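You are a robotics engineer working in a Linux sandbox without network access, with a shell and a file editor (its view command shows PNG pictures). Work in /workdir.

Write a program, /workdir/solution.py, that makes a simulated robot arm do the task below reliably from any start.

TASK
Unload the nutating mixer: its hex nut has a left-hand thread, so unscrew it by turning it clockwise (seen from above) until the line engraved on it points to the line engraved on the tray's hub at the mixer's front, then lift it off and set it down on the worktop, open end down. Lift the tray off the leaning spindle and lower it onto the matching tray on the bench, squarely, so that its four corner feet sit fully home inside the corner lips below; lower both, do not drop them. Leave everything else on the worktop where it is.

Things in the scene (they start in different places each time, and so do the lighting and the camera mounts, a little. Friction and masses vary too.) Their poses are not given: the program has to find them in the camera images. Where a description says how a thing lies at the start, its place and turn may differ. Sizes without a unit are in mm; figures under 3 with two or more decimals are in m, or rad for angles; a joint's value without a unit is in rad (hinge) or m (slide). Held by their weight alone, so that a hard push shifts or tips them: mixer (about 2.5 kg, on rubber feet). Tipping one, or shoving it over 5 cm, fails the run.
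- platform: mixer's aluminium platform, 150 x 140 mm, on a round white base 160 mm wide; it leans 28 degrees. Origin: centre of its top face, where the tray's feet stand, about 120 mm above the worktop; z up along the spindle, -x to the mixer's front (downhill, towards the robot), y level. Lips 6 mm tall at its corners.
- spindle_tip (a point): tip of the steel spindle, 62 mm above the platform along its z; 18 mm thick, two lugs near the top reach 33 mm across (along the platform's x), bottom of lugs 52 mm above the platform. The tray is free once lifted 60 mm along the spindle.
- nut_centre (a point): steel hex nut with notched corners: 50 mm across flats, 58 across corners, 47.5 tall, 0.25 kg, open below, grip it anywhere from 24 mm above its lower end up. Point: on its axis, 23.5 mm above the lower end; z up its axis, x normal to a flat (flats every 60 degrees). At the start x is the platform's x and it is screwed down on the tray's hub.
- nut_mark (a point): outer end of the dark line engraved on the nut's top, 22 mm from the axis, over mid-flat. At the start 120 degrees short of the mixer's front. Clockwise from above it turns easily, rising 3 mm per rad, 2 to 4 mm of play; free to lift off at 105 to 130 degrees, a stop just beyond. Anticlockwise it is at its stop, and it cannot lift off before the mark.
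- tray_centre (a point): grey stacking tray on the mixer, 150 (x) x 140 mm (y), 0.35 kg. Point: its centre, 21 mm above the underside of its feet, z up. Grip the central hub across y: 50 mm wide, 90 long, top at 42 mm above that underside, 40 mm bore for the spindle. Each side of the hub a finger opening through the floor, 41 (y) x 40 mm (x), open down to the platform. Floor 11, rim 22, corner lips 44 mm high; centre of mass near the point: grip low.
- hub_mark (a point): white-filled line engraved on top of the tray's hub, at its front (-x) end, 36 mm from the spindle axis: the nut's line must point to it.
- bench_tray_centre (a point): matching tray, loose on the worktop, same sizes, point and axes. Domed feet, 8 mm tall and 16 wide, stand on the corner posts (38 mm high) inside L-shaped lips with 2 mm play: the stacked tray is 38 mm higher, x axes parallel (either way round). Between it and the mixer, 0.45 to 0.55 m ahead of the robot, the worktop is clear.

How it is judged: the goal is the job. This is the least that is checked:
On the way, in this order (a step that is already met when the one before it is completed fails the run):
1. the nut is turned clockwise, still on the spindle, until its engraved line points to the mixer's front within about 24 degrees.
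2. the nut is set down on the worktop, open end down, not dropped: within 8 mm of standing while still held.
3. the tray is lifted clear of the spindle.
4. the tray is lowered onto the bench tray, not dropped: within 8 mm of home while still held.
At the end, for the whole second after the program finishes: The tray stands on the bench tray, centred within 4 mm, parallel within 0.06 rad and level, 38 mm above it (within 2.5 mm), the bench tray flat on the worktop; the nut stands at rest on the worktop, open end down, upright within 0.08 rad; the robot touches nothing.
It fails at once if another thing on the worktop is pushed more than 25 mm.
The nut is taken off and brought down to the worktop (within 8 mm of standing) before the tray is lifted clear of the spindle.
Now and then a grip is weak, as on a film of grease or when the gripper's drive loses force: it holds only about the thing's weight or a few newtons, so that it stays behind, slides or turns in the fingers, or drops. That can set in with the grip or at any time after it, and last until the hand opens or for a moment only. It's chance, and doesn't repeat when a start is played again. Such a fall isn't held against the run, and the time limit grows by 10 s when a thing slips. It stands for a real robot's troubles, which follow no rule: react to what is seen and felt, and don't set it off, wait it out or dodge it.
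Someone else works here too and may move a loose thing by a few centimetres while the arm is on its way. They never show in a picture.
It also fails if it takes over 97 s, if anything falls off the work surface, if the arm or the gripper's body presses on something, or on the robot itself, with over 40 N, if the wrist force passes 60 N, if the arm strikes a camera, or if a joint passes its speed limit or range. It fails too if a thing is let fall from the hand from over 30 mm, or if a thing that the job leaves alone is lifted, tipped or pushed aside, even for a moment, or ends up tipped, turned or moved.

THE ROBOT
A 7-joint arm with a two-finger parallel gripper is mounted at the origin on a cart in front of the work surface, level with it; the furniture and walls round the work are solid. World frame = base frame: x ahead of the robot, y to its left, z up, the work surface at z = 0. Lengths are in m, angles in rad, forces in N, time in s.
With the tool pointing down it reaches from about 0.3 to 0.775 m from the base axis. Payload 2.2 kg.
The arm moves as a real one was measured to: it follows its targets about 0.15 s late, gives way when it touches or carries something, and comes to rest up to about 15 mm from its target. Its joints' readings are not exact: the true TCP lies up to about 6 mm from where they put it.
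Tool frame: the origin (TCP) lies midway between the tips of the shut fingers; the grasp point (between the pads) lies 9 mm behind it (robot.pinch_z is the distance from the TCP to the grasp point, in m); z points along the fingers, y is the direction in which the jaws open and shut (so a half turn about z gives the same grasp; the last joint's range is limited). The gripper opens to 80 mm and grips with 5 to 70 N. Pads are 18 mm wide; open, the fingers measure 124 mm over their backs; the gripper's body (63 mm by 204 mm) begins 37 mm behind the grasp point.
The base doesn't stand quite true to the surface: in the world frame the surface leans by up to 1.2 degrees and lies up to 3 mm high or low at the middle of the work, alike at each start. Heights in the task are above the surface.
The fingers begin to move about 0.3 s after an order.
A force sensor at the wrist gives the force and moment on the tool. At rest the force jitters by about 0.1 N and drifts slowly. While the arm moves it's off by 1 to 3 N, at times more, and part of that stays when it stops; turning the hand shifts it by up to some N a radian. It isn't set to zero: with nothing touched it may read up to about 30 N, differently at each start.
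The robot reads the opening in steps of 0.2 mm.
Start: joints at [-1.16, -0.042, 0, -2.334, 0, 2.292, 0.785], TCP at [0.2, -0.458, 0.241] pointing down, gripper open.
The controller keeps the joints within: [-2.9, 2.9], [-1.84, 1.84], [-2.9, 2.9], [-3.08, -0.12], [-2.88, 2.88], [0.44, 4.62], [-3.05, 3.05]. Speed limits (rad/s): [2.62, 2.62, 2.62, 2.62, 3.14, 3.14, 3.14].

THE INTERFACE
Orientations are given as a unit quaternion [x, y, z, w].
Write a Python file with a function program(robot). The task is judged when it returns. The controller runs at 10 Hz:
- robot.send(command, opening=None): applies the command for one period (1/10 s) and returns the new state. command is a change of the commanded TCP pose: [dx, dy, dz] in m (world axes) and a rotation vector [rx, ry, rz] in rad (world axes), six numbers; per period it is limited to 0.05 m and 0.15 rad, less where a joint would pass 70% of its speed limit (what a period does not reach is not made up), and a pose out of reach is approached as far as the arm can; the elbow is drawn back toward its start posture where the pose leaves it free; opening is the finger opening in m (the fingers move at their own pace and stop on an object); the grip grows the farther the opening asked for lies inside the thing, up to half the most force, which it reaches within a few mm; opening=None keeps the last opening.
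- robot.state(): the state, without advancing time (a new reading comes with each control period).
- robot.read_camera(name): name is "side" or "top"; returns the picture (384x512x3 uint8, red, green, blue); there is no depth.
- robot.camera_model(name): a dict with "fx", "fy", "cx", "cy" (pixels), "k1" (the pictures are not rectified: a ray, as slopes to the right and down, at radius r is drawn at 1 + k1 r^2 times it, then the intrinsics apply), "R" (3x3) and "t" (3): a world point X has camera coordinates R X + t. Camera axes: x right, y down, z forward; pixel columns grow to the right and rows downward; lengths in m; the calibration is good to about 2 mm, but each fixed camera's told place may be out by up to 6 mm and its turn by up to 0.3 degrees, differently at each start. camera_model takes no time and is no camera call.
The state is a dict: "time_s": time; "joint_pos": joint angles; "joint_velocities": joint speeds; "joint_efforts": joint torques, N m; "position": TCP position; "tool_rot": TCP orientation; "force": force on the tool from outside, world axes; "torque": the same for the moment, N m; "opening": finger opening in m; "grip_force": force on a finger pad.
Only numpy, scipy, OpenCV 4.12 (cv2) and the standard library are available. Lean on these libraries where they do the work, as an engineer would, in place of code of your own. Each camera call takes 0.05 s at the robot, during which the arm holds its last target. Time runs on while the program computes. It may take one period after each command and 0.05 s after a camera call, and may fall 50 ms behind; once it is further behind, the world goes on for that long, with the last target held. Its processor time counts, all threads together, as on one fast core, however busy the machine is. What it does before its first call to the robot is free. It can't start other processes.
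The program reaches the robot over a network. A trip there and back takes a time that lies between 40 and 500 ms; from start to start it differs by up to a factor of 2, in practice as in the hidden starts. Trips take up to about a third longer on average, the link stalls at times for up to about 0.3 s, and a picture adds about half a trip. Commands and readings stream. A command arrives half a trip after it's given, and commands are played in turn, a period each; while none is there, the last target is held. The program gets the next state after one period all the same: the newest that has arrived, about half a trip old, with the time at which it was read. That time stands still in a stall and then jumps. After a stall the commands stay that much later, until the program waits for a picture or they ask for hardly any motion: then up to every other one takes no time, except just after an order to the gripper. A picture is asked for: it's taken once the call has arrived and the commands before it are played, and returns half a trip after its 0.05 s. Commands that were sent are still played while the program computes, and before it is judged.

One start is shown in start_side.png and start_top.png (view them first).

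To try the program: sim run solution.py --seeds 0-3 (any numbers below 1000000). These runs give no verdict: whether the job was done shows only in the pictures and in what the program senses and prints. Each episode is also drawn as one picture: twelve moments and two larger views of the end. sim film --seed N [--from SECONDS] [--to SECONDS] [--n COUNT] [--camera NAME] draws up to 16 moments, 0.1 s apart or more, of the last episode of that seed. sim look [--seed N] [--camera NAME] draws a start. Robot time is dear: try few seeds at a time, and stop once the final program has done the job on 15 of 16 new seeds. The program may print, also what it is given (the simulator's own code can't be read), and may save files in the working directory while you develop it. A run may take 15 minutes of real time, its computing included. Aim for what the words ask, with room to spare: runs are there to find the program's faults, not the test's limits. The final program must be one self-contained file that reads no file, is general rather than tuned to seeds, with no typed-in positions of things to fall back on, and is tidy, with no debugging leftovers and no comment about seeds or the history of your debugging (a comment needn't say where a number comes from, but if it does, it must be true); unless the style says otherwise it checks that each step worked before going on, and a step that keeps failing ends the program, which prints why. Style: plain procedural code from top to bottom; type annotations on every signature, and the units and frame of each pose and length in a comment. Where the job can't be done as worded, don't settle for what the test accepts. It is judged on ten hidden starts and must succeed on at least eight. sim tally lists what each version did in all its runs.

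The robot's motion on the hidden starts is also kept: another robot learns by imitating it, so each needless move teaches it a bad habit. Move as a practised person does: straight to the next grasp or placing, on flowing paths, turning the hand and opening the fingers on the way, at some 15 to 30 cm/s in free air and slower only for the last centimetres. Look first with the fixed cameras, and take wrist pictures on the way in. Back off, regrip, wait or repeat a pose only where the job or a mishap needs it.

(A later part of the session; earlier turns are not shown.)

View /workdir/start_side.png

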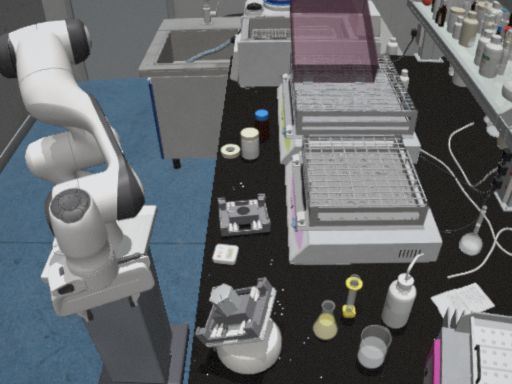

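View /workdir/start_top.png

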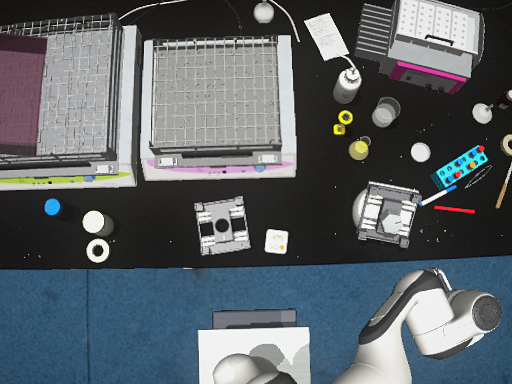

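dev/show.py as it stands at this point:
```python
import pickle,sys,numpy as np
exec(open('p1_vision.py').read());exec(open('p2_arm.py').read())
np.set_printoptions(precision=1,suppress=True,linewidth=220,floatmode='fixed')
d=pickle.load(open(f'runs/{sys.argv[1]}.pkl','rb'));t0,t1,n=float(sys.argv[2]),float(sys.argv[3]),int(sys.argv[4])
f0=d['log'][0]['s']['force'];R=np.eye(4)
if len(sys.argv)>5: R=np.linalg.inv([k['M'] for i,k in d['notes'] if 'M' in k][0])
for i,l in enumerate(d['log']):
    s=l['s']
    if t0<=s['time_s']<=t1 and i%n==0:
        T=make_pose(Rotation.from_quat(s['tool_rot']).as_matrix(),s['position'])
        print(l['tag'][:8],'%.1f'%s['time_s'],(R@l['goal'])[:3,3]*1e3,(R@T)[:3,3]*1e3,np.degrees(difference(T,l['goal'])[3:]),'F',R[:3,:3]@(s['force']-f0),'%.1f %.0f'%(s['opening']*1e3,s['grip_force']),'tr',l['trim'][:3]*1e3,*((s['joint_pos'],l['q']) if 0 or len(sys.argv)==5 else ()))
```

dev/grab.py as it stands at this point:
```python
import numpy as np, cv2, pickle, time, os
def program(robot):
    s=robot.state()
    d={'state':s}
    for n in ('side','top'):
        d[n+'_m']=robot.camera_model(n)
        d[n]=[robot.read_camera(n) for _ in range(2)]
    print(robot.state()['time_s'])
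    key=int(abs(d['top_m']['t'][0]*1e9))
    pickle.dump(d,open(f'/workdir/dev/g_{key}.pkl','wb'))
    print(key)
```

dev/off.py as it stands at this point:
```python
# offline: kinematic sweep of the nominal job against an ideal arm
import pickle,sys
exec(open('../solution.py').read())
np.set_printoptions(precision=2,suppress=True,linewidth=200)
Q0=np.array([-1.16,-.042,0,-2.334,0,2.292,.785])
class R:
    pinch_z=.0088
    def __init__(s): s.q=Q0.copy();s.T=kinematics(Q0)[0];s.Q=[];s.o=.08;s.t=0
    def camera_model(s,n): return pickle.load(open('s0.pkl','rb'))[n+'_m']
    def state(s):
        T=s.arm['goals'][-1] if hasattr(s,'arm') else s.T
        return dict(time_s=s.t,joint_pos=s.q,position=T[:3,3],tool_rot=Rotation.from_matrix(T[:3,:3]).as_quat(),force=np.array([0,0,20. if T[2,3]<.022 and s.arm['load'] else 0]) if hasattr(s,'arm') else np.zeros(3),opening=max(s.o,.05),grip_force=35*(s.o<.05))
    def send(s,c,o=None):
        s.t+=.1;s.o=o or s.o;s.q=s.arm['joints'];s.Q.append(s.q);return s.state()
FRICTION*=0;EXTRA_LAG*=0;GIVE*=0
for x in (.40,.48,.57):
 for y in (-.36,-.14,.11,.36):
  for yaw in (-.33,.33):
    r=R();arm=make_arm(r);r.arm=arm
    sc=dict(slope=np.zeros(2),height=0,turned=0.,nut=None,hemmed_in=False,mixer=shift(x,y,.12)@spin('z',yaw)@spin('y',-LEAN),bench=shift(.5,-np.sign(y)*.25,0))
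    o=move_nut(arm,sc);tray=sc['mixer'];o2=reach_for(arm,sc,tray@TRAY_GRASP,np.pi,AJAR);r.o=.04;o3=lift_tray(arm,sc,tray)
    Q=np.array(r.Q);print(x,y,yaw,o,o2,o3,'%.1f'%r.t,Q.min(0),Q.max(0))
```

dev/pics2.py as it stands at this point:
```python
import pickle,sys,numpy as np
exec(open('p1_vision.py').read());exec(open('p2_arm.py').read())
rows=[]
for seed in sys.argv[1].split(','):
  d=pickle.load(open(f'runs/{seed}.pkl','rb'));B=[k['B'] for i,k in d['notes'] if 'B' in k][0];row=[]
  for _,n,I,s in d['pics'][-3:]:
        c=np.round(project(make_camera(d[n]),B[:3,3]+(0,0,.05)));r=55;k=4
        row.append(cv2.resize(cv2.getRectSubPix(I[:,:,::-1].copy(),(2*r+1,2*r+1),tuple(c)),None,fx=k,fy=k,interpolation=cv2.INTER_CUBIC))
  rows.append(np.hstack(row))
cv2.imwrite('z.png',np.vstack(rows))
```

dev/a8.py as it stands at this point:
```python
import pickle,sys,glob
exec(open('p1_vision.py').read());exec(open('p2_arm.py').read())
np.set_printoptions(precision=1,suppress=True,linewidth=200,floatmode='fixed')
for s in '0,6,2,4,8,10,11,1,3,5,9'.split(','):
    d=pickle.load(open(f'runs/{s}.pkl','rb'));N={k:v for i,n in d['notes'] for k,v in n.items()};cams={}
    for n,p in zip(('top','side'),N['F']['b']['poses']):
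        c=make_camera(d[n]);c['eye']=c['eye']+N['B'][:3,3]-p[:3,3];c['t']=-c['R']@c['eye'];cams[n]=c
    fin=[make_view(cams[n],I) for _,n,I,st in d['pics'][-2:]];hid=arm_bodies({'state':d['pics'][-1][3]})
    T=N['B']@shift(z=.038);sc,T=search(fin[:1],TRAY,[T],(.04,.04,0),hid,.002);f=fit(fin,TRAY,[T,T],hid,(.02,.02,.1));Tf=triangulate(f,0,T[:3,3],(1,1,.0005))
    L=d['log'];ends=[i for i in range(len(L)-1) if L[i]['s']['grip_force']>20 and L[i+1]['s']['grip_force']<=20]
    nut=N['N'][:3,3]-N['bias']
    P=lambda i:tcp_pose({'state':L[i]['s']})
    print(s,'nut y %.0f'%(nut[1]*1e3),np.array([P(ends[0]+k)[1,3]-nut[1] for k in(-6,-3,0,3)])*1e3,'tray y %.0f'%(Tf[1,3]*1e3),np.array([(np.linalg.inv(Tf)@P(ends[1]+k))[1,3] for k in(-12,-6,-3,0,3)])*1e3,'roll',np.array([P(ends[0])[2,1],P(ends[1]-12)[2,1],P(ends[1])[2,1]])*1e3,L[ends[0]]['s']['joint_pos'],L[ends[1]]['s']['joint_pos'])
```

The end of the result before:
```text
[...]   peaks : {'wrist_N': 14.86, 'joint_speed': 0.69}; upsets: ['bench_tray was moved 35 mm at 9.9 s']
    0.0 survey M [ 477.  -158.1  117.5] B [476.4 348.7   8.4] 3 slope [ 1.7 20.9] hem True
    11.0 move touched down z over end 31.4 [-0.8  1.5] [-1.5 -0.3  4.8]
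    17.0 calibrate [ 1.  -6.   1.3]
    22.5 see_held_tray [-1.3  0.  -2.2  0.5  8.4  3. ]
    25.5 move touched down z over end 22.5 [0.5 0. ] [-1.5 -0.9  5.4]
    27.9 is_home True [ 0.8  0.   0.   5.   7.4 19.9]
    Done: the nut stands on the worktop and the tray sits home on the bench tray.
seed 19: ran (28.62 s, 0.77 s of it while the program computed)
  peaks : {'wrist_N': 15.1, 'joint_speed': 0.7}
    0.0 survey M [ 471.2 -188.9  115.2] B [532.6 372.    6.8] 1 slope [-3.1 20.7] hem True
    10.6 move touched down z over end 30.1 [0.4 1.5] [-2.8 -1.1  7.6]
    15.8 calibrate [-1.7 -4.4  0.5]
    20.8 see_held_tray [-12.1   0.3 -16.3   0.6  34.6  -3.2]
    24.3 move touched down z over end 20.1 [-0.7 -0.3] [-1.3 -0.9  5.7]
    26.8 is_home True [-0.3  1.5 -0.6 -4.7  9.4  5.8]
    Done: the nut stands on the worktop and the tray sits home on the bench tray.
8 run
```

```bash
cd /workdir/dev; cat > hov.py <<'E'
import pickle,sys
exec(open('../solution.py').read())
rows=[]
for seed in sys.argv[1].split(','):
  d=pickle.load(open(f'runs/{seed}.pkl','rb'));B=d['notes'][0][1]['B'];row=[]
  for _,n,I,s in (d['pics'][:2]+d['pics'][4:]*2)[:4]:
        c=np.round(project(make_camera(d[n]),B[:3,3]+(-.03,0,.06)));r=58;k=4
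        row.append(cv2.resize(cv2.getRectSubPix(I[:,:,::-1].copy(),(2*r+1,2*r+1),tuple(c)),None,fx=k,fy=k,interpolation=cv2.INTER_CUBIC))
  rows.append(np.hstack(row))
cv2.imwrite('z.png',np.vstack(rows))
E
python3 hov.py 13,14,16,19; python3 show.py 14 15 23.5 3 | cut -c1-130;  python3 show.py 16 19 30.5 3 | cut -c1-130
```

View /workdir/dev/z.png

```text
finish_c 15.4 [ 589.1 -206.3  134.3] [ 588.5 -205.8  135.2] [0.2 0.3 0.1] F [-0.5 -0.6  0.9] 49.8 35 tr [3.2 0.1 2.1] [-0.4  0.4  
lift_tra 15.8 [ 588.3 -206.5  136.2] [ 589.2 -206.3  135.6] [ 0.3 -0.0 -0.2] F [-1.0  0.2 -1.7] 49.8 35 tr [ 3.3 -0.1  1.9] [-0.5 
lift_tra 16.1 [ 585.8 -206.9  142.3] [ 590.7 -206.8  137.4] [ 0.0 -0.4 -0.1] F [-0.0  0.1 -3.1] 49.8 35 tr [ 2.9 -0.0  1.5] [-0.5 
lift_tra 16.4 [ 581.4 -207.7  152.0] [ 591.9 -208.1  142.3] [-0.4 -0.7  0.4] F [ 0.3 -0.2 -3.4] 49.8 35 tr [1.6 0.1 0.9] [-0.5  0.
lift_tra 16.7 [ 570.5 -210.5  173.6] [ 586.7 -210.3  152.5] [-0.9 -0.8  0.1] F [ 1.3  0.1 -3.8] 49.8 35 tr [-0.7  0.9 -0.0] [-0.5 
lift_tra 17.0 [ 558.8 -212.8  202.0] [ 574.1 -213.5  175.8] [-0.8 -0.9 -0.2] F [-0.4 -0.3 -2.8] 49.8 35 tr [-2.5  2.3 -0.8] [-0.5 
lift_tra 17.3 [ 547.6 -187.2  224.2] [ 562.0 -211.0  204.3] [ 0.1 -2.1  0.2] F [-0.4  0.1 -3.0] 49.8 35 tr [-3.6  3.0 -1.2] [-0.5 
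lift_tra 17.6 [ 525.8 -116.6  227.2] [ 545.9 -180.6  221.3] [ 0.8 -4.0  0.1] F [-1.8 -1.0 -3.1] 49.8 35 tr [-3.6  3.0 -1.2] [-0.5 
lift_tra 17.9 [502.1 -39.7 223.5] [ 524.3 -102.7  220.7] [ 1.4 -4.1  0.3] F [-2.0  1.4 -2.6] 49.8 35 tr [-3.6  3.0 -1.2] [-0.4 -0.
lift_tra 18.2 [478.8  35.8 207.3] [497.2 -23.4 215.0] [ 1.7 -3.7  0.2] F [ 0.6  0.6 -2.5] 49.8 35 tr [-3.6  3.0 -1.2] [-0.3 -0.1  
lift_tra 18.5 [455.7 110.7 186.8] [469.7  51.5 195.9] [ 1.7 -3.3  0.0] F [ 0.5  0.4 -2.6] 49.8 35 tr [-3.6  3.0 -1.2] [-0.2 -0.1  
lift_tra 18.8 [433.1 184.8 166.5] [446.5 126.0 180.8] [ 1.6 -4.1 -0.0] F [-0.5  0.3 -2.9] 49.8 35 tr [-3.6  3.0 -1.2] [-0.2 -0.1  
lift_tra 19.1 [420.3 243.7 148.2] [425.3 197.3 163.4] [ 1.5 -2.8 -0.1] F [-0.1 -0.5 -4.6] 49.8 35 tr [-3.6  3.0 -1.2] [-0.0  0.0  
lift_tra 19.4 [419.1 274.3 136.4] [416.4 255.0 146.8] [ 1.8 -1.1 -0.1] F [-0.1 -0.6 -3.7] 49.8 35 tr [-3.6  3.0 -1.2] [ 0.1  0.1  
lift_tra 19.7 [419.1 279.3 134.4] [416.4 281.8 135.3] [ 1.8 -0.3  0.0] F [ 0.3  0.5 -4.1] 49.8 35 tr [-2.9  2.5 -1.9] [ 0.1  0.2  
lower_tr 20.3 [420.1 279.2 134.8] [419.3 285.5 134.1] [ 1.7 -1.0  0.1] F [ 0.2  0.6 -3.0] 49.8 35 tr [-2.4  0.2 -1.8] [ 0.2  0.2  
lower_tr 20.6 [422.6 279.0 126.8] [417.4 279.7 131.8] [ 0.2 -1.1  0.0] F [ 0.5 -0.5 -2.5] 49.8 35 tr [-2.1 -1.6 -1.4] [ 0.2  0.2  
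lower_tr 20.9 [422.9 278.9 110.3] [421.1 278.8 123.5] [-0.3 -0.4 -0.3] F [ 0.9 -0.1 -3.6] 49.8 35 tr [-1.2 -1.7 -0.7] [ 0.3  0.2  
lower_tr 21.2 [422.9 278.9 102.0] [420.7 277.5 107.8] [-0.9  0.7 -0.5] F [-0.3  0.8 -3.6] 49.8 35 tr [-0.3 -1.4 -0.7] [ 0.3  0.3  
lower_tr 21.5 [422.9 278.9  96.0] [422.1 278.1 101.3] [-0.8  0.6 -0.5] F [ 0.4 -0.5 -3.3] 49.8 35 tr [ 0.4 -0.9 -0.8] [ 0.3  0.3  
lower_tr 21.8 [422.9 278.9  90.0] [423.5 278.3  95.3] [-0.6  0.3  0.2] F [ 1.1  0.7 -2.9] 49.8 35 tr [ 0.5 -0.5 -0.8] [ 0.3  0.3  
lower_tr 22.1 [422.9 278.9  84.0] [424.0 279.0  89.1] [-0.4  0.1  0.4] F [ 0.4 -0.2 -3.4] 49.8 35 tr [ 0.2 -0.4 -0.8] [ 0.4  0.3  
lower_tr 22.4 [422.9 278.9  78.0] [424.0 279.4  83.1] [-0.2  0.1  0.2] F [-0.0  0.4 -2.4] 49.8 35 tr [-0.2 -0.4 -0.8] [ 0.4  0.3  
lower_tr 22.7 [422.9 278.9  72.5] [423.8 279.4  77.0] [-0.0  0.1  0.1] F [ 0.7  0.1 -2.9] 49.8 35 tr [-0.7 -0.6 -0.8] [ 0.4  0.3  
lower_tr 23.0 [422.9 278.9  70.4] [423.4 279.2  71.7] [-0.0  0.1  0.0] F [ 0.4  0.4 -2.7] 49.8 35 tr [-1.0 -0.8 -0.8] [ 0.4  0.3  
lower_tr 23.3 [423.0 279.0  73.5] [423.3 279.0  70.3] [-0.0  0.1 -0.0] F [-0.0 -0.0 -2.7] 49.8 35 tr [-1.2 -0.9 -0.8] [ 0.4  0.3  
lift_tra 19.1 [479.8 307.9 136.4] [478.0 295.7 141.5] [ 2.3 -1.0 -0.3] F [-1.3  0.2 -4.3] 49.8 35 tr [-2.3  2.2 -1.1] [ 0.1  0.3  
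lower_tr 19.4 [479.8 310.6 135.3] [478.3 315.1 133.6] [ 2.3 -0.8 -0.2] F [ 0.9  1.2 -3.9] 49.8 35 tr [-1.8  1.2 -0.7] [ 0.2  0.3  
lower_tr 20.0 [481.1 312.0 127.4] [481.1 315.0 134.1] [ 1.6 -0.3  0.0] F [ 1.1  1.1 -3.1] 49.8 35 tr [-2.1 -1.3 -0.4] [ 0.2  0.3  
lower_tr 20.3 [483.3 314.5 105.0] [476.2 312.1 117.8] [-0.0  2.0  0.4] F [ 1.1 -0.2 -2.2] 49.8 35 tr [-2.0 -2.4  0.1] [ 0.3  0.4  
lower_tr 20.6 [485.9 314.8  86.9] [478.7 312.9 105.0] [-0.4  1.2  0.2] F [ 0.2 -0.6  3.6] 49.8 35 tr [ 0.6 -1.8  0.7] [ 0.4  0.4  
lower_tr 20.9 [492.3 314.8  82.5] [488.7 315.7  95.4] [-0.1  0.4 -0.0] F [0.8 0.0 4.4] 49.8 35 tr [ 1.4 -1.5  0.9] [ 0.4  0.4  0.2
lower_tr 21.2 [483.4 314.8  84.0] [493.6 314.8  91.3] [-0.4  0.1 -0.2] F [ 1.3 -0.4  5.2] 49.8 35 tr [-1.4 -1.7  0.1] [ 0.4  0.5  
lower_tr 21.5 [466.1 314.9  86.9] [485.3 317.4  90.3] [-0.3 -0.3 -0.1] F [ 1.3 -0.7  5.3] 49.8 35 tr [-2.9 -2.0 -2.9] [ 0.4  0.4  
lower_tr 21.8 [448.4 315.0  89.9] [465.3 316.9  90.1] [-0.2 -0.2 -0.7] F [2.3 1.2 5.9] 49.8 35 tr [-3.3 -3.1 -5.1] [ 0.5  0.4  0.1
lower_tr 22.1 [430.6 315.1  92.9] [447.0 315.2  90.1] [-0.2 -0.1 -0.5] F [2.3 0.2 5.0] 49.8 35 tr [-3.5 -3.7 -5.9] [ 0.5  0.4  0.1
lower_tr 22.4 [412.9 315.1  95.9] [428.6 314.4  90.4] [-0.3  0.1 -0.2] F [0.5 0.2 2.2] 49.8 35 tr [-3.4 -3.6 -5.5] [ 0.5  0.3  0.1
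lower_tr 22.7 [395.1 315.2  98.9] [409.3 314.1  91.3] [-0.4  0.2  0.0] F [0.8 0.8 1.3] 49.8 35 tr [-3.2 -3.2 -3.9] [ 0.5  0.3  0.1
lower_tr 23.0 [390.2 315.2 104.3] [390.2 313.5  92.3] [-0.6  0.5  0.3] F [-0.4 -0.1 -3.1] 49.8 35 tr [-2.7 -2.7 -1.3] [ 0.6  0.3  
lower_tr 23.3 [420.3 315.1 116.2] [396.2 316.1 105.8] [ 0.1 -0.7  0.4] F [-0.6 -0.6 -1.8] 49.8 35 tr [-2.2 -2.4  0.4] [ 0.6  0.2  
lower_tr 23.6 [459.2 314.9 129.7] [430.2 313.3 123.5] [ 0.4 -1.5  0.2] F [ 0.0  0.3 -3.0] 49.8 35 tr [-2.2 -2.5  0.6] [ 0.6  0.2  
lower_tr 23.9 [481.5 314.8 137.4] [466.4 312.3 135.3] [ 0.4 -1.6  0.1] F [ 1.4  0.7 -2.5] 49.8 35 tr [-2.2 -2.5  0.6] [ 0.5  0.3  
lower_tr 24.2 [483.5 314.8 138.1] [482.6 312.7 137.2] [ 0.4 -1.5  0.0] F [ 0.3  0.5 -2.8] 49.8 35 tr [-1.9 -1.3 -0.1] [ 0.5  0.3  
lower_tr 24.8 [484.7 316.8 138.1] [483.2 314.0 136.7] [-0.7  4.5  0.5] F [-0.1 -0.2 -3.8] 49.8 35 tr [-2.1 -0.7  0.4] [ 0.5  0.3  
lower_tr 25.1 [487.0 320.8 138.0] [494.1 329.9 140.6] [0.3 7.2 1.5] F [ 1.5  0.9 -3.5] 49.8 35 tr [-2.1 -0.7  0.4] [ 0.6  0.3  0.0
lower_tr 25.4 [487.3 321.5 138.0] [482.2 328.8 130.1] [0.2 2.4 1.1] F [-1.7  0.5 -3.9] 49.8 35 tr [-2.1 -0.7  0.4] [ 0.7  0.3 -0.1
lower_tr 25.9 [487.6 320.3 129.8] [484.7 321.9 129.4] [-0.6  2.0  0.5] F [ 0.3  0.6 -3.4] 49.8 35 tr [-1.5 -0.9  2.8] [ 0.8  0.3 -
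lower_tr 26.2 [488.3 318.0 106.4] [483.3 321.1 125.6] [-0.2  1.8  0.4] F [ 0.3 -0.2 -2.4] 49.8 35 tr [-0.2 -1.4  4.8] [ 0.8  0.3 -
lower_tr 26.5 [489.9 317.6  86.8] [485.9 318.6 104.9] [0.4 0.6 0.1] F [ 0.8 -0.1 -3.5] 49.8 35 tr [ 1.3 -1.9  5.0] [ 0.8  0.4 -0.3
lower_tr 26.8 [500.3 317.6  80.2] [491.9 315.6  89.1] [ 0.1  0.3 -0.2] F [ 0.9  0.2 -3.1] 49.8 35 tr [ 2.0 -1.8  5.0] [ 0.8  0.4 -
lower_tr 27.1 [515.2 317.6  80.0] [503.7 317.1  85.6] [-0.2 -0.4 -0.4] F [ 0.6  1.0 -2.8] 49.8 35 tr [ 0.9 -1.1  3.7] [ 0.8  0.5 -
lower_tr 27.4 [530.2 317.6  79.9] [519.7 315.6  84.7] [-0.2 -1.0 -0.3] F [-0.1 -0.2 -3.3] 49.8 35 tr [ 0.9 -0.7  1.5] [ 0.8  0.5 -
lower_tr 27.7 [545.2 317.6  79.7] [535.1 317.1  82.2] [ 0.3 -1.1  0.0] F [ 0.2  1.1 -2.2] 49.8 35 tr [ 0.8 -0.0 -0.2] [ 0.8  0.5 -
lower_tr 28.0 [560.2 317.6  79.6] [550.4 317.6  80.9] [ 0.3 -0.8  0.1] F [-0.6  1.3 -3.1] 49.8 35 tr [ 0.8  0.1 -1.0] [ 0.7  0.5 -
lower_tr 28.3 [575.2 317.6  79.5] [565.3 317.6  80.4] [ 0.1 -0.5  0.0] F [ 0.6  1.7 -2.0] 49.8 35 tr [ 0.7  0.1 -1.4] [ 0.7  0.6 -
lower_tr 28.6 [588.6 317.6  78.7] [580.1 317.5  79.9] [-0.0 -0.3 -0.0] F [-0.3 -0.2 -3.4] 49.8 35 tr [ 0.7  0.1 -1.7] [ 0.6  0.6 -
lower_tr 28.9 [592.9 317.6  74.4] [585.5 318.3  76.1] [ 0.3  0.4 -0.8] F [-5.8  0.1 -2.6] 49.8 35 tr [ 0.7  0.1 -1.6] [ 0.6  0.6 -
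lower_tr 29.2 [592.9 317.6  68.4] [586.8 318.7  72.8] [ 0.4  0.6 -1.1] F [-7.0 -0.3 -0.5] 49.8 35 tr [ 1.0 -0.2  0.2] [ 0.6  0.6 -
lower_tr 29.5 [592.9 317.6  62.4] [586.7 318.5  72.5] [ 0.4  0.7 -1.1] F [-8.9 -0.0  2.4] 49.8 35 tr [ 3.0 -0.6  1.0] [ 0.6  0.6 -
let_go 29.8 [586.9 318.4  72.0] [587.0 318.3  71.7] [ 0.5  0.8 -1.1] F [-11.8  -1.1   7.4] 49.8 35 tr [ 4.7 -0.9  1.0] [ 0.6  0.6 
let_go 30.1 [586.9 318.4  72.0] [586.9 317.8  71.2] [ 0.4  0.8 -1.1] F [-5.8 -0.1 -0.3] 51.5 0 tr [ 4.7 -0.9  1.0] [ 0.6  0.6 -0.1
stand_ba 30.4 [585.2 318.1  76.4] [585.4 317.2  69.8] [-0.0  0.9 -0.1] F [-6.5 -0.7 -0.3] 69.7 0 tr [ 5.0 -0.6  1.6] [ 0.6  0.6 -0
```

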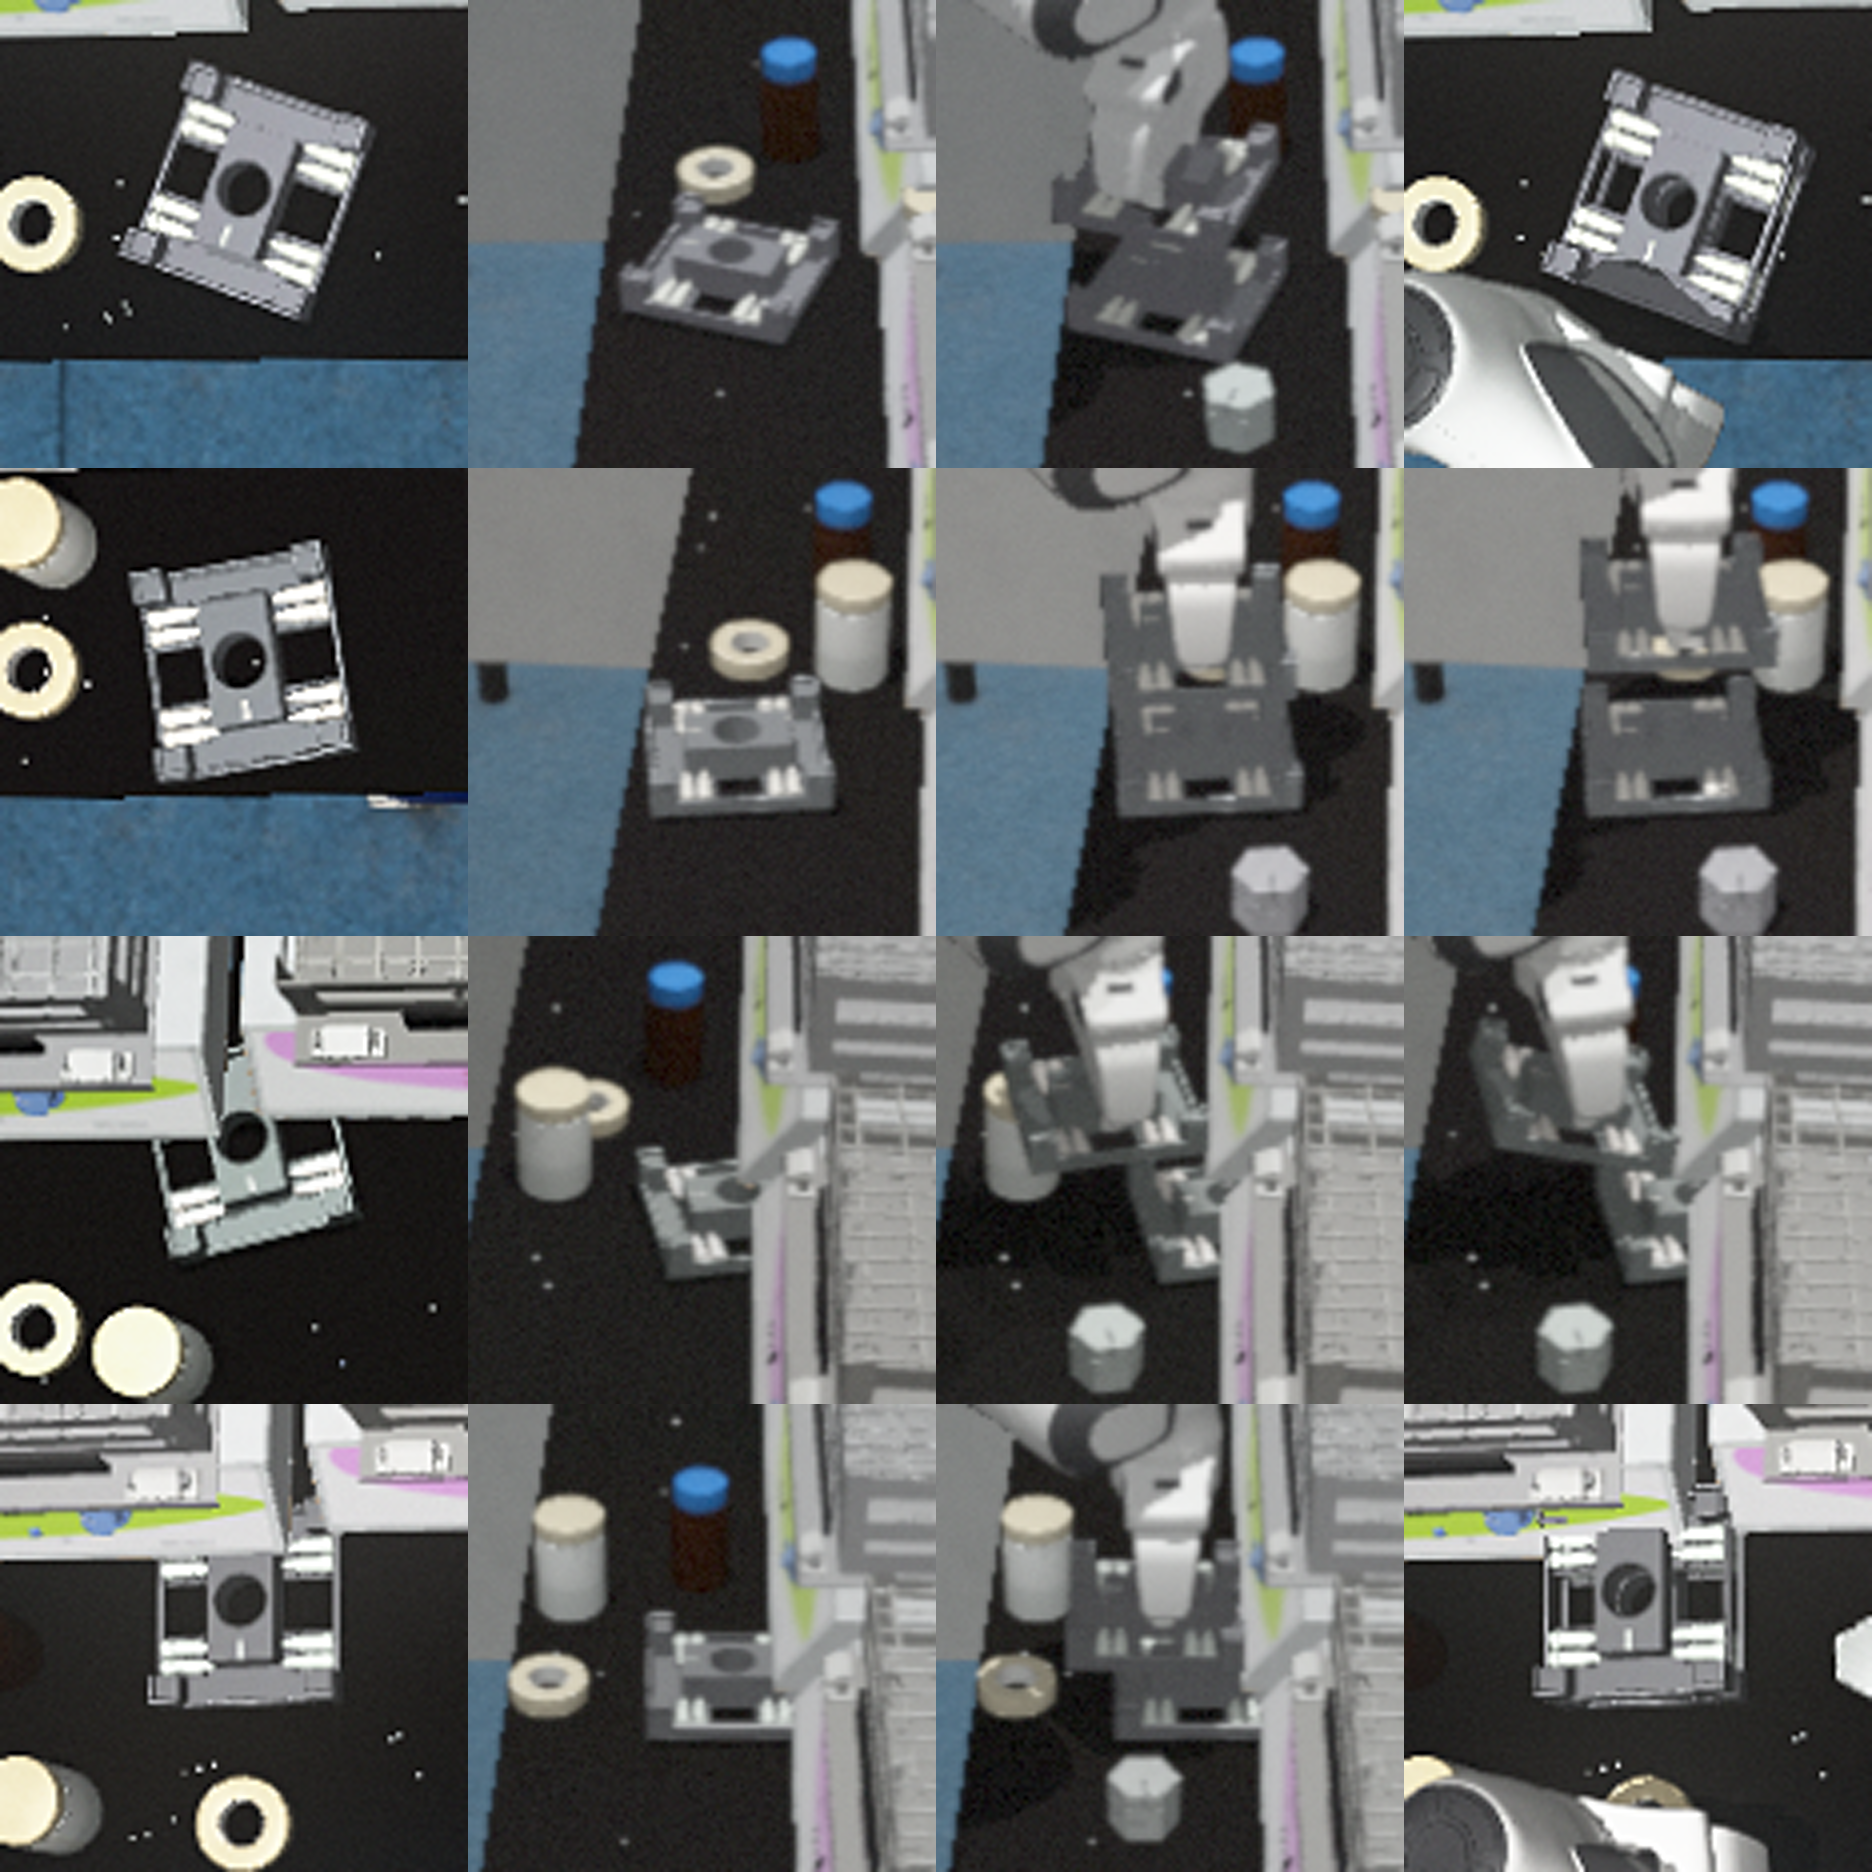

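```bash
cd /workdir; sim run dev/grab.py --seeds 20-59 > dev/grab.log; cd dev; python3 - <<'E'
import re,os
t=open('grab.log').read()
for s,k in re.findall(r'seed (\d+):.*?\n    (\d+)\n',t,re.S): os.rename(f'g_{k}.pkl',f's{s}.pkl')
E
cat > sv.py <<'E'
import pickle,sys,os
exec(open('../solution.py').read())
np.set_printoptions(precision=0,suppress=True,linewidth=200)
class R:
    pinch_z=.0088
    def __init__(s,d): s.d=d
    def state(s): return s.d['state']
    def camera_model(s,n): return s.d[n+'_m']
    def read_camera(s,n): return s.d[n][0]
def load(s):
    if os.path.exists(f's{s}.pkl'): return pickle.load(open(f's{s}.pkl','rb'))
    r=pickle.load(open(f'runs/{s}.pkl','rb'));return dict(state=r['pics'][0][3],top_m=r['top'],side_m=r['side'],top=[r['pics'][0][2]],side=[r['pics'][1][2]])
if __name__=='__main__':
  T=[]
  for s in range(60):
    d=load(s);arm=make_arm(R(d))
    try: sc=survey(arm)
    except GaveUp as e: print(s,e);continue
    B,M=sc['bench'],sc['mixer'];far=B[0,3]+tray_extent(B)[0]
    print(s,M[:3,3]*1e3,round(np.degrees(heading(M))),B[:3,3]*1e3,round(np.degrees(heading(B))),'far %.0f'%(far*1e3),'gap %.0f'%(abs(B[1,3]-M[1,3])*1e3),sc['slope']*1e3)
    if far>.59 and B[1,3]>-.25:
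        G=np.stack(np.meshgrid(np.linspace(.72,.3,280),B[1,3]+np.linspace(.24,-.24,320),.03,indexing='ij'),-1)[:,:,0]
        im=cv2.remap(d['top'][0][:,:,::-1].copy(),np.float32(project(arm['cameras']['top'],G)),None,cv2.INTER_CUBIC);cv2.putText(im,f'{s} {B[0,3]:.3f} {B[1,3]:.2f}',(5,270),0,.6,(0,255,255));T.append(im)
  T+=[T[0]*0]*(-len(T)%5);cv2.imwrite('z.png',np.vstack([np.hstack(T[i:i+5]) for i in range(0,len(T),5)]))
E
python3 sv.py
```

View /workdir/dev/z.png

```text
0 [492. 219. 124.] -18 [ 506. -125.   -1.] 9 far 591 gap 344 [-7. 17.]
1 [ 489. -175.  115.] 14 [457. 280.   4.] -4 far 536 gap 455 [-8. 20.]
2 [474. 302. 127.] -15 [ 478. -232.   -3.] -18 far 571 gap 534 [-3. 19.]
3 [ 555. -350.  117.] 2 [484. 279.   2.] -14 far 573 gap 629 [-4.  9.]
4 [463. 183. 123.] -16 [ 490. -235.   -5.] -13 far 578 gap 417 [-5. 20.]
5 [ 433. -204.  117.] -9 [459. 207.   6.] -18 far 552 gap 410 [-1. 21.]
6 [427. 227. 124.] -5 [ 469. -155.   -1.] -7 far 552 gap 382 [-2. 12.]
7 [ 508. -293.  115.] -10 [542. 247.   5.] 13 far 631 gap 540 [ 3. 19.]
8 [420. 333. 125.] 9 [ 513. -221.   -4.] -5 far 594 gap 554 [-11.  16.]
9 [ 558. -294.  115.] 8 [529. 114.   4.] 17 far 621 gap 408 [-1. 21.]
10 [527. 275. 127.] -13 [ 507. -329.   -5.] 14 far 597 gap 604 [-7. 20.]
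11 [514. 125. 123.] -17 [ 551. -284.   -5.] -15 far 641 gap 410 [ 0. 21.]
12 [ 458. -344.  113.] -12 [486. 245.   5.] -16 far 577 gap 589 [ 1. 21.]
13 [ 502. -200.  117.] -9 [451. 333.   8.] -20 far 545 gap 533 [-6. 20.]
14 [ 596. -199.  114.] 11 [420. 285.   4.] 9 far 505 gap 484 [-7. 20.]
15 [527. 292. 124.] -17 [ 578. -321.   -6.] -6 far 660 gap 613 [-10.  17.]
16 [ 522. -249.  115.] -6 [565. 312.   5.] 14 far 655 gap 561 [-4. 18.]
17 [476. 236. 123.] -6 [ 415. -245.   -5.] 4 far 495 gap 482 [-4. 19.]
18 [ 477. -158.  117.] -16 [476. 349.   8.] 3 far 555 gap 507 [ 2. 21.]
19 [ 471. -189.  115.] -16 [533. 372.   7.] 1 far 609 gap 561 [-3. 21.]
20 [ 440. -379.  117.] 1 [490. 275.   2.] 20 far 584 gap 654 [-6.  8.]
21 [455. 225. 123.] -15 [ 549. -189.   -5.] -16 far 640 gap 415 [-10.  19.]
22 [ 448. -309.  115.] 4 [530. 256.   7.] 13 far 619 gap 565 [ 2. 21.]
23 [438. 186. 125.] -15 [ 497. -169.   -2.] -11 far 584 gap 355 [-6. 20.]
24 [ 498. -302.  111.] -1 [514. 230.   2.] -16 far 605 gap 532 [-8. 19.]
25 [463. 244. 125.] -5 [ 490. -233.   -2.] 12 far 577 gap 477 [-4. 15.]
26 [472. 295. 125.] 6 [ 431. -227.   -5.] -13 far 520 gap 522 [-8. 19.]
27 [ 466. -137.  119.] -7 [543. 148.   4.] -12 far 631 gap 285 [-8. 19.]
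28 [440. 220. 122.] -17 [ 503. -363.   -6.] 18 far 596 gap 583 [-5. 14.]
29 [435. 293. 127.] -9 [ 481. -202.   -3.] -5 far 561 gap 496 [-8. 19.]
30 [455. 264. 126.] 2 [ 424. -117.   -1.] -15 far 515 gap 381 [-9. 18.]
31 [ 540. -276.  114.] -2 [487. 124.   2.] -13 far 576 gap 400 [-7. 20.]
32 [ 507. -312.  113.] -7 [480. 263.   5.] 7 far 563 gap 576 [-6. 20.]
33 [ 487. -229.  116.] -10 [494. 307.   6.] 2 far 571 gap 536 [-2. 20.]
34 [442. 263. 124.] 4 [ 462. -227.   -0.] 16 far 553 gap 490 [-10.   8.]
35 [ 509. -363.  116.] 15 [486. 312.   3.] 16 far 578 gap 675 [ 1. 11.]
36 [491. 169. 123.] -4 [ 600. -303.   -4.] 15 far 691 gap 472 [-9. 15.]
37 [ 439. -387.  114.] 6 [471. 139.   2.] -17 far 564 gap 526 [ 1. 16.]
38 [449. 309. 127.] 3 [ 512. -198.   -4.] 0 far 588 gap 507 [-5. 20.]
39 [ 495. -122.  118.] -7 [515. 174.   3.] -11 far 602 gap 296 [-2. 16.]
40 [ 487. -264.  117.] -16 [486. 252.   7.] -7 far 568 gap 516 [-5. 20.]
41 [460. 225. 124.] 10 [ 599. -323.   -7.] 4 far 679 gap 547 [-5. 20.]
42 [429. 304. 127.] 6 [ 440. -263.   -2.] 11 far 527 gap 567 [-7. 16.]
43 [451. 266. 123.] 11 [ 525. -378.   -7.] -10 far 611 gap 645 [-14.  15.]
44 [492. 189. 122.] 15 [ 480. -319.   -6.] -6 far 562 gap 508 [-9. 16.]
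45 [483. 237. 125.] 10 [ 461. -347.   -1.] 4 far 541 gap 584 [0. 9.]
46 [446. 237. 127.] 3 [ 459. -387.   -3.] 11 far 546 gap 624 [-8. 15.]
47 [425. 367. 126.] -15 [ 604. -240.   -4.] 14 far 694 gap 608 [ 0. 18.]
48 [516. 337. 127.] 6 [ 482. -324.   -3.] 1 far 558 gap 661 [-3. 16.]
49 [497. 248. 125.] 3 [ 512. -288.   -5.] 20 far 606 gap 536 [-7. 19.]
50 [481. 151. 122.] 15 [ 495. -306.   -3.] 2 far 572 gap 457 [-8. 12.]
51 [ 450. -278.  115.] -11 [545. 106.   2.] 9 far 630 gap 385 [-6. 20.]
52 [ 437. -219.  118.] -18 [501. 257.   5.] -19 far 595 gap 476 [-3. 16.]
53 [ 551. -256.  116.] 14 [494. 149.   4.] 8 far 577 gap 405 [-9. 19.]
54 [ 482. -355.  117.] 2 [523. 279.   5.] -15 far 614 gap 634 [-4. 13.]
55 [ 492. -288.  115.] -10 [479. 173.   4.] 18 far 572 gap 461 [-2. 21.]
56 [454. 287. 125.] 6 [ 513. -233.   -3.] -6 far 595 gap 520 [-6. 15.]
57 [440. 159. 124.] -7 [ 515. -372.   -7.] 9 far 600 gap 531 [-2. 21.]
58 [ 444. -320.  115.] -11 [530. 334.   8.] -14 far 620 gap 654 [ 0. 20.]
59 [ 486. -328.  116.] -5 [512. 217.   4.] 19 far 606 gap 545 [-4. 15.]
```

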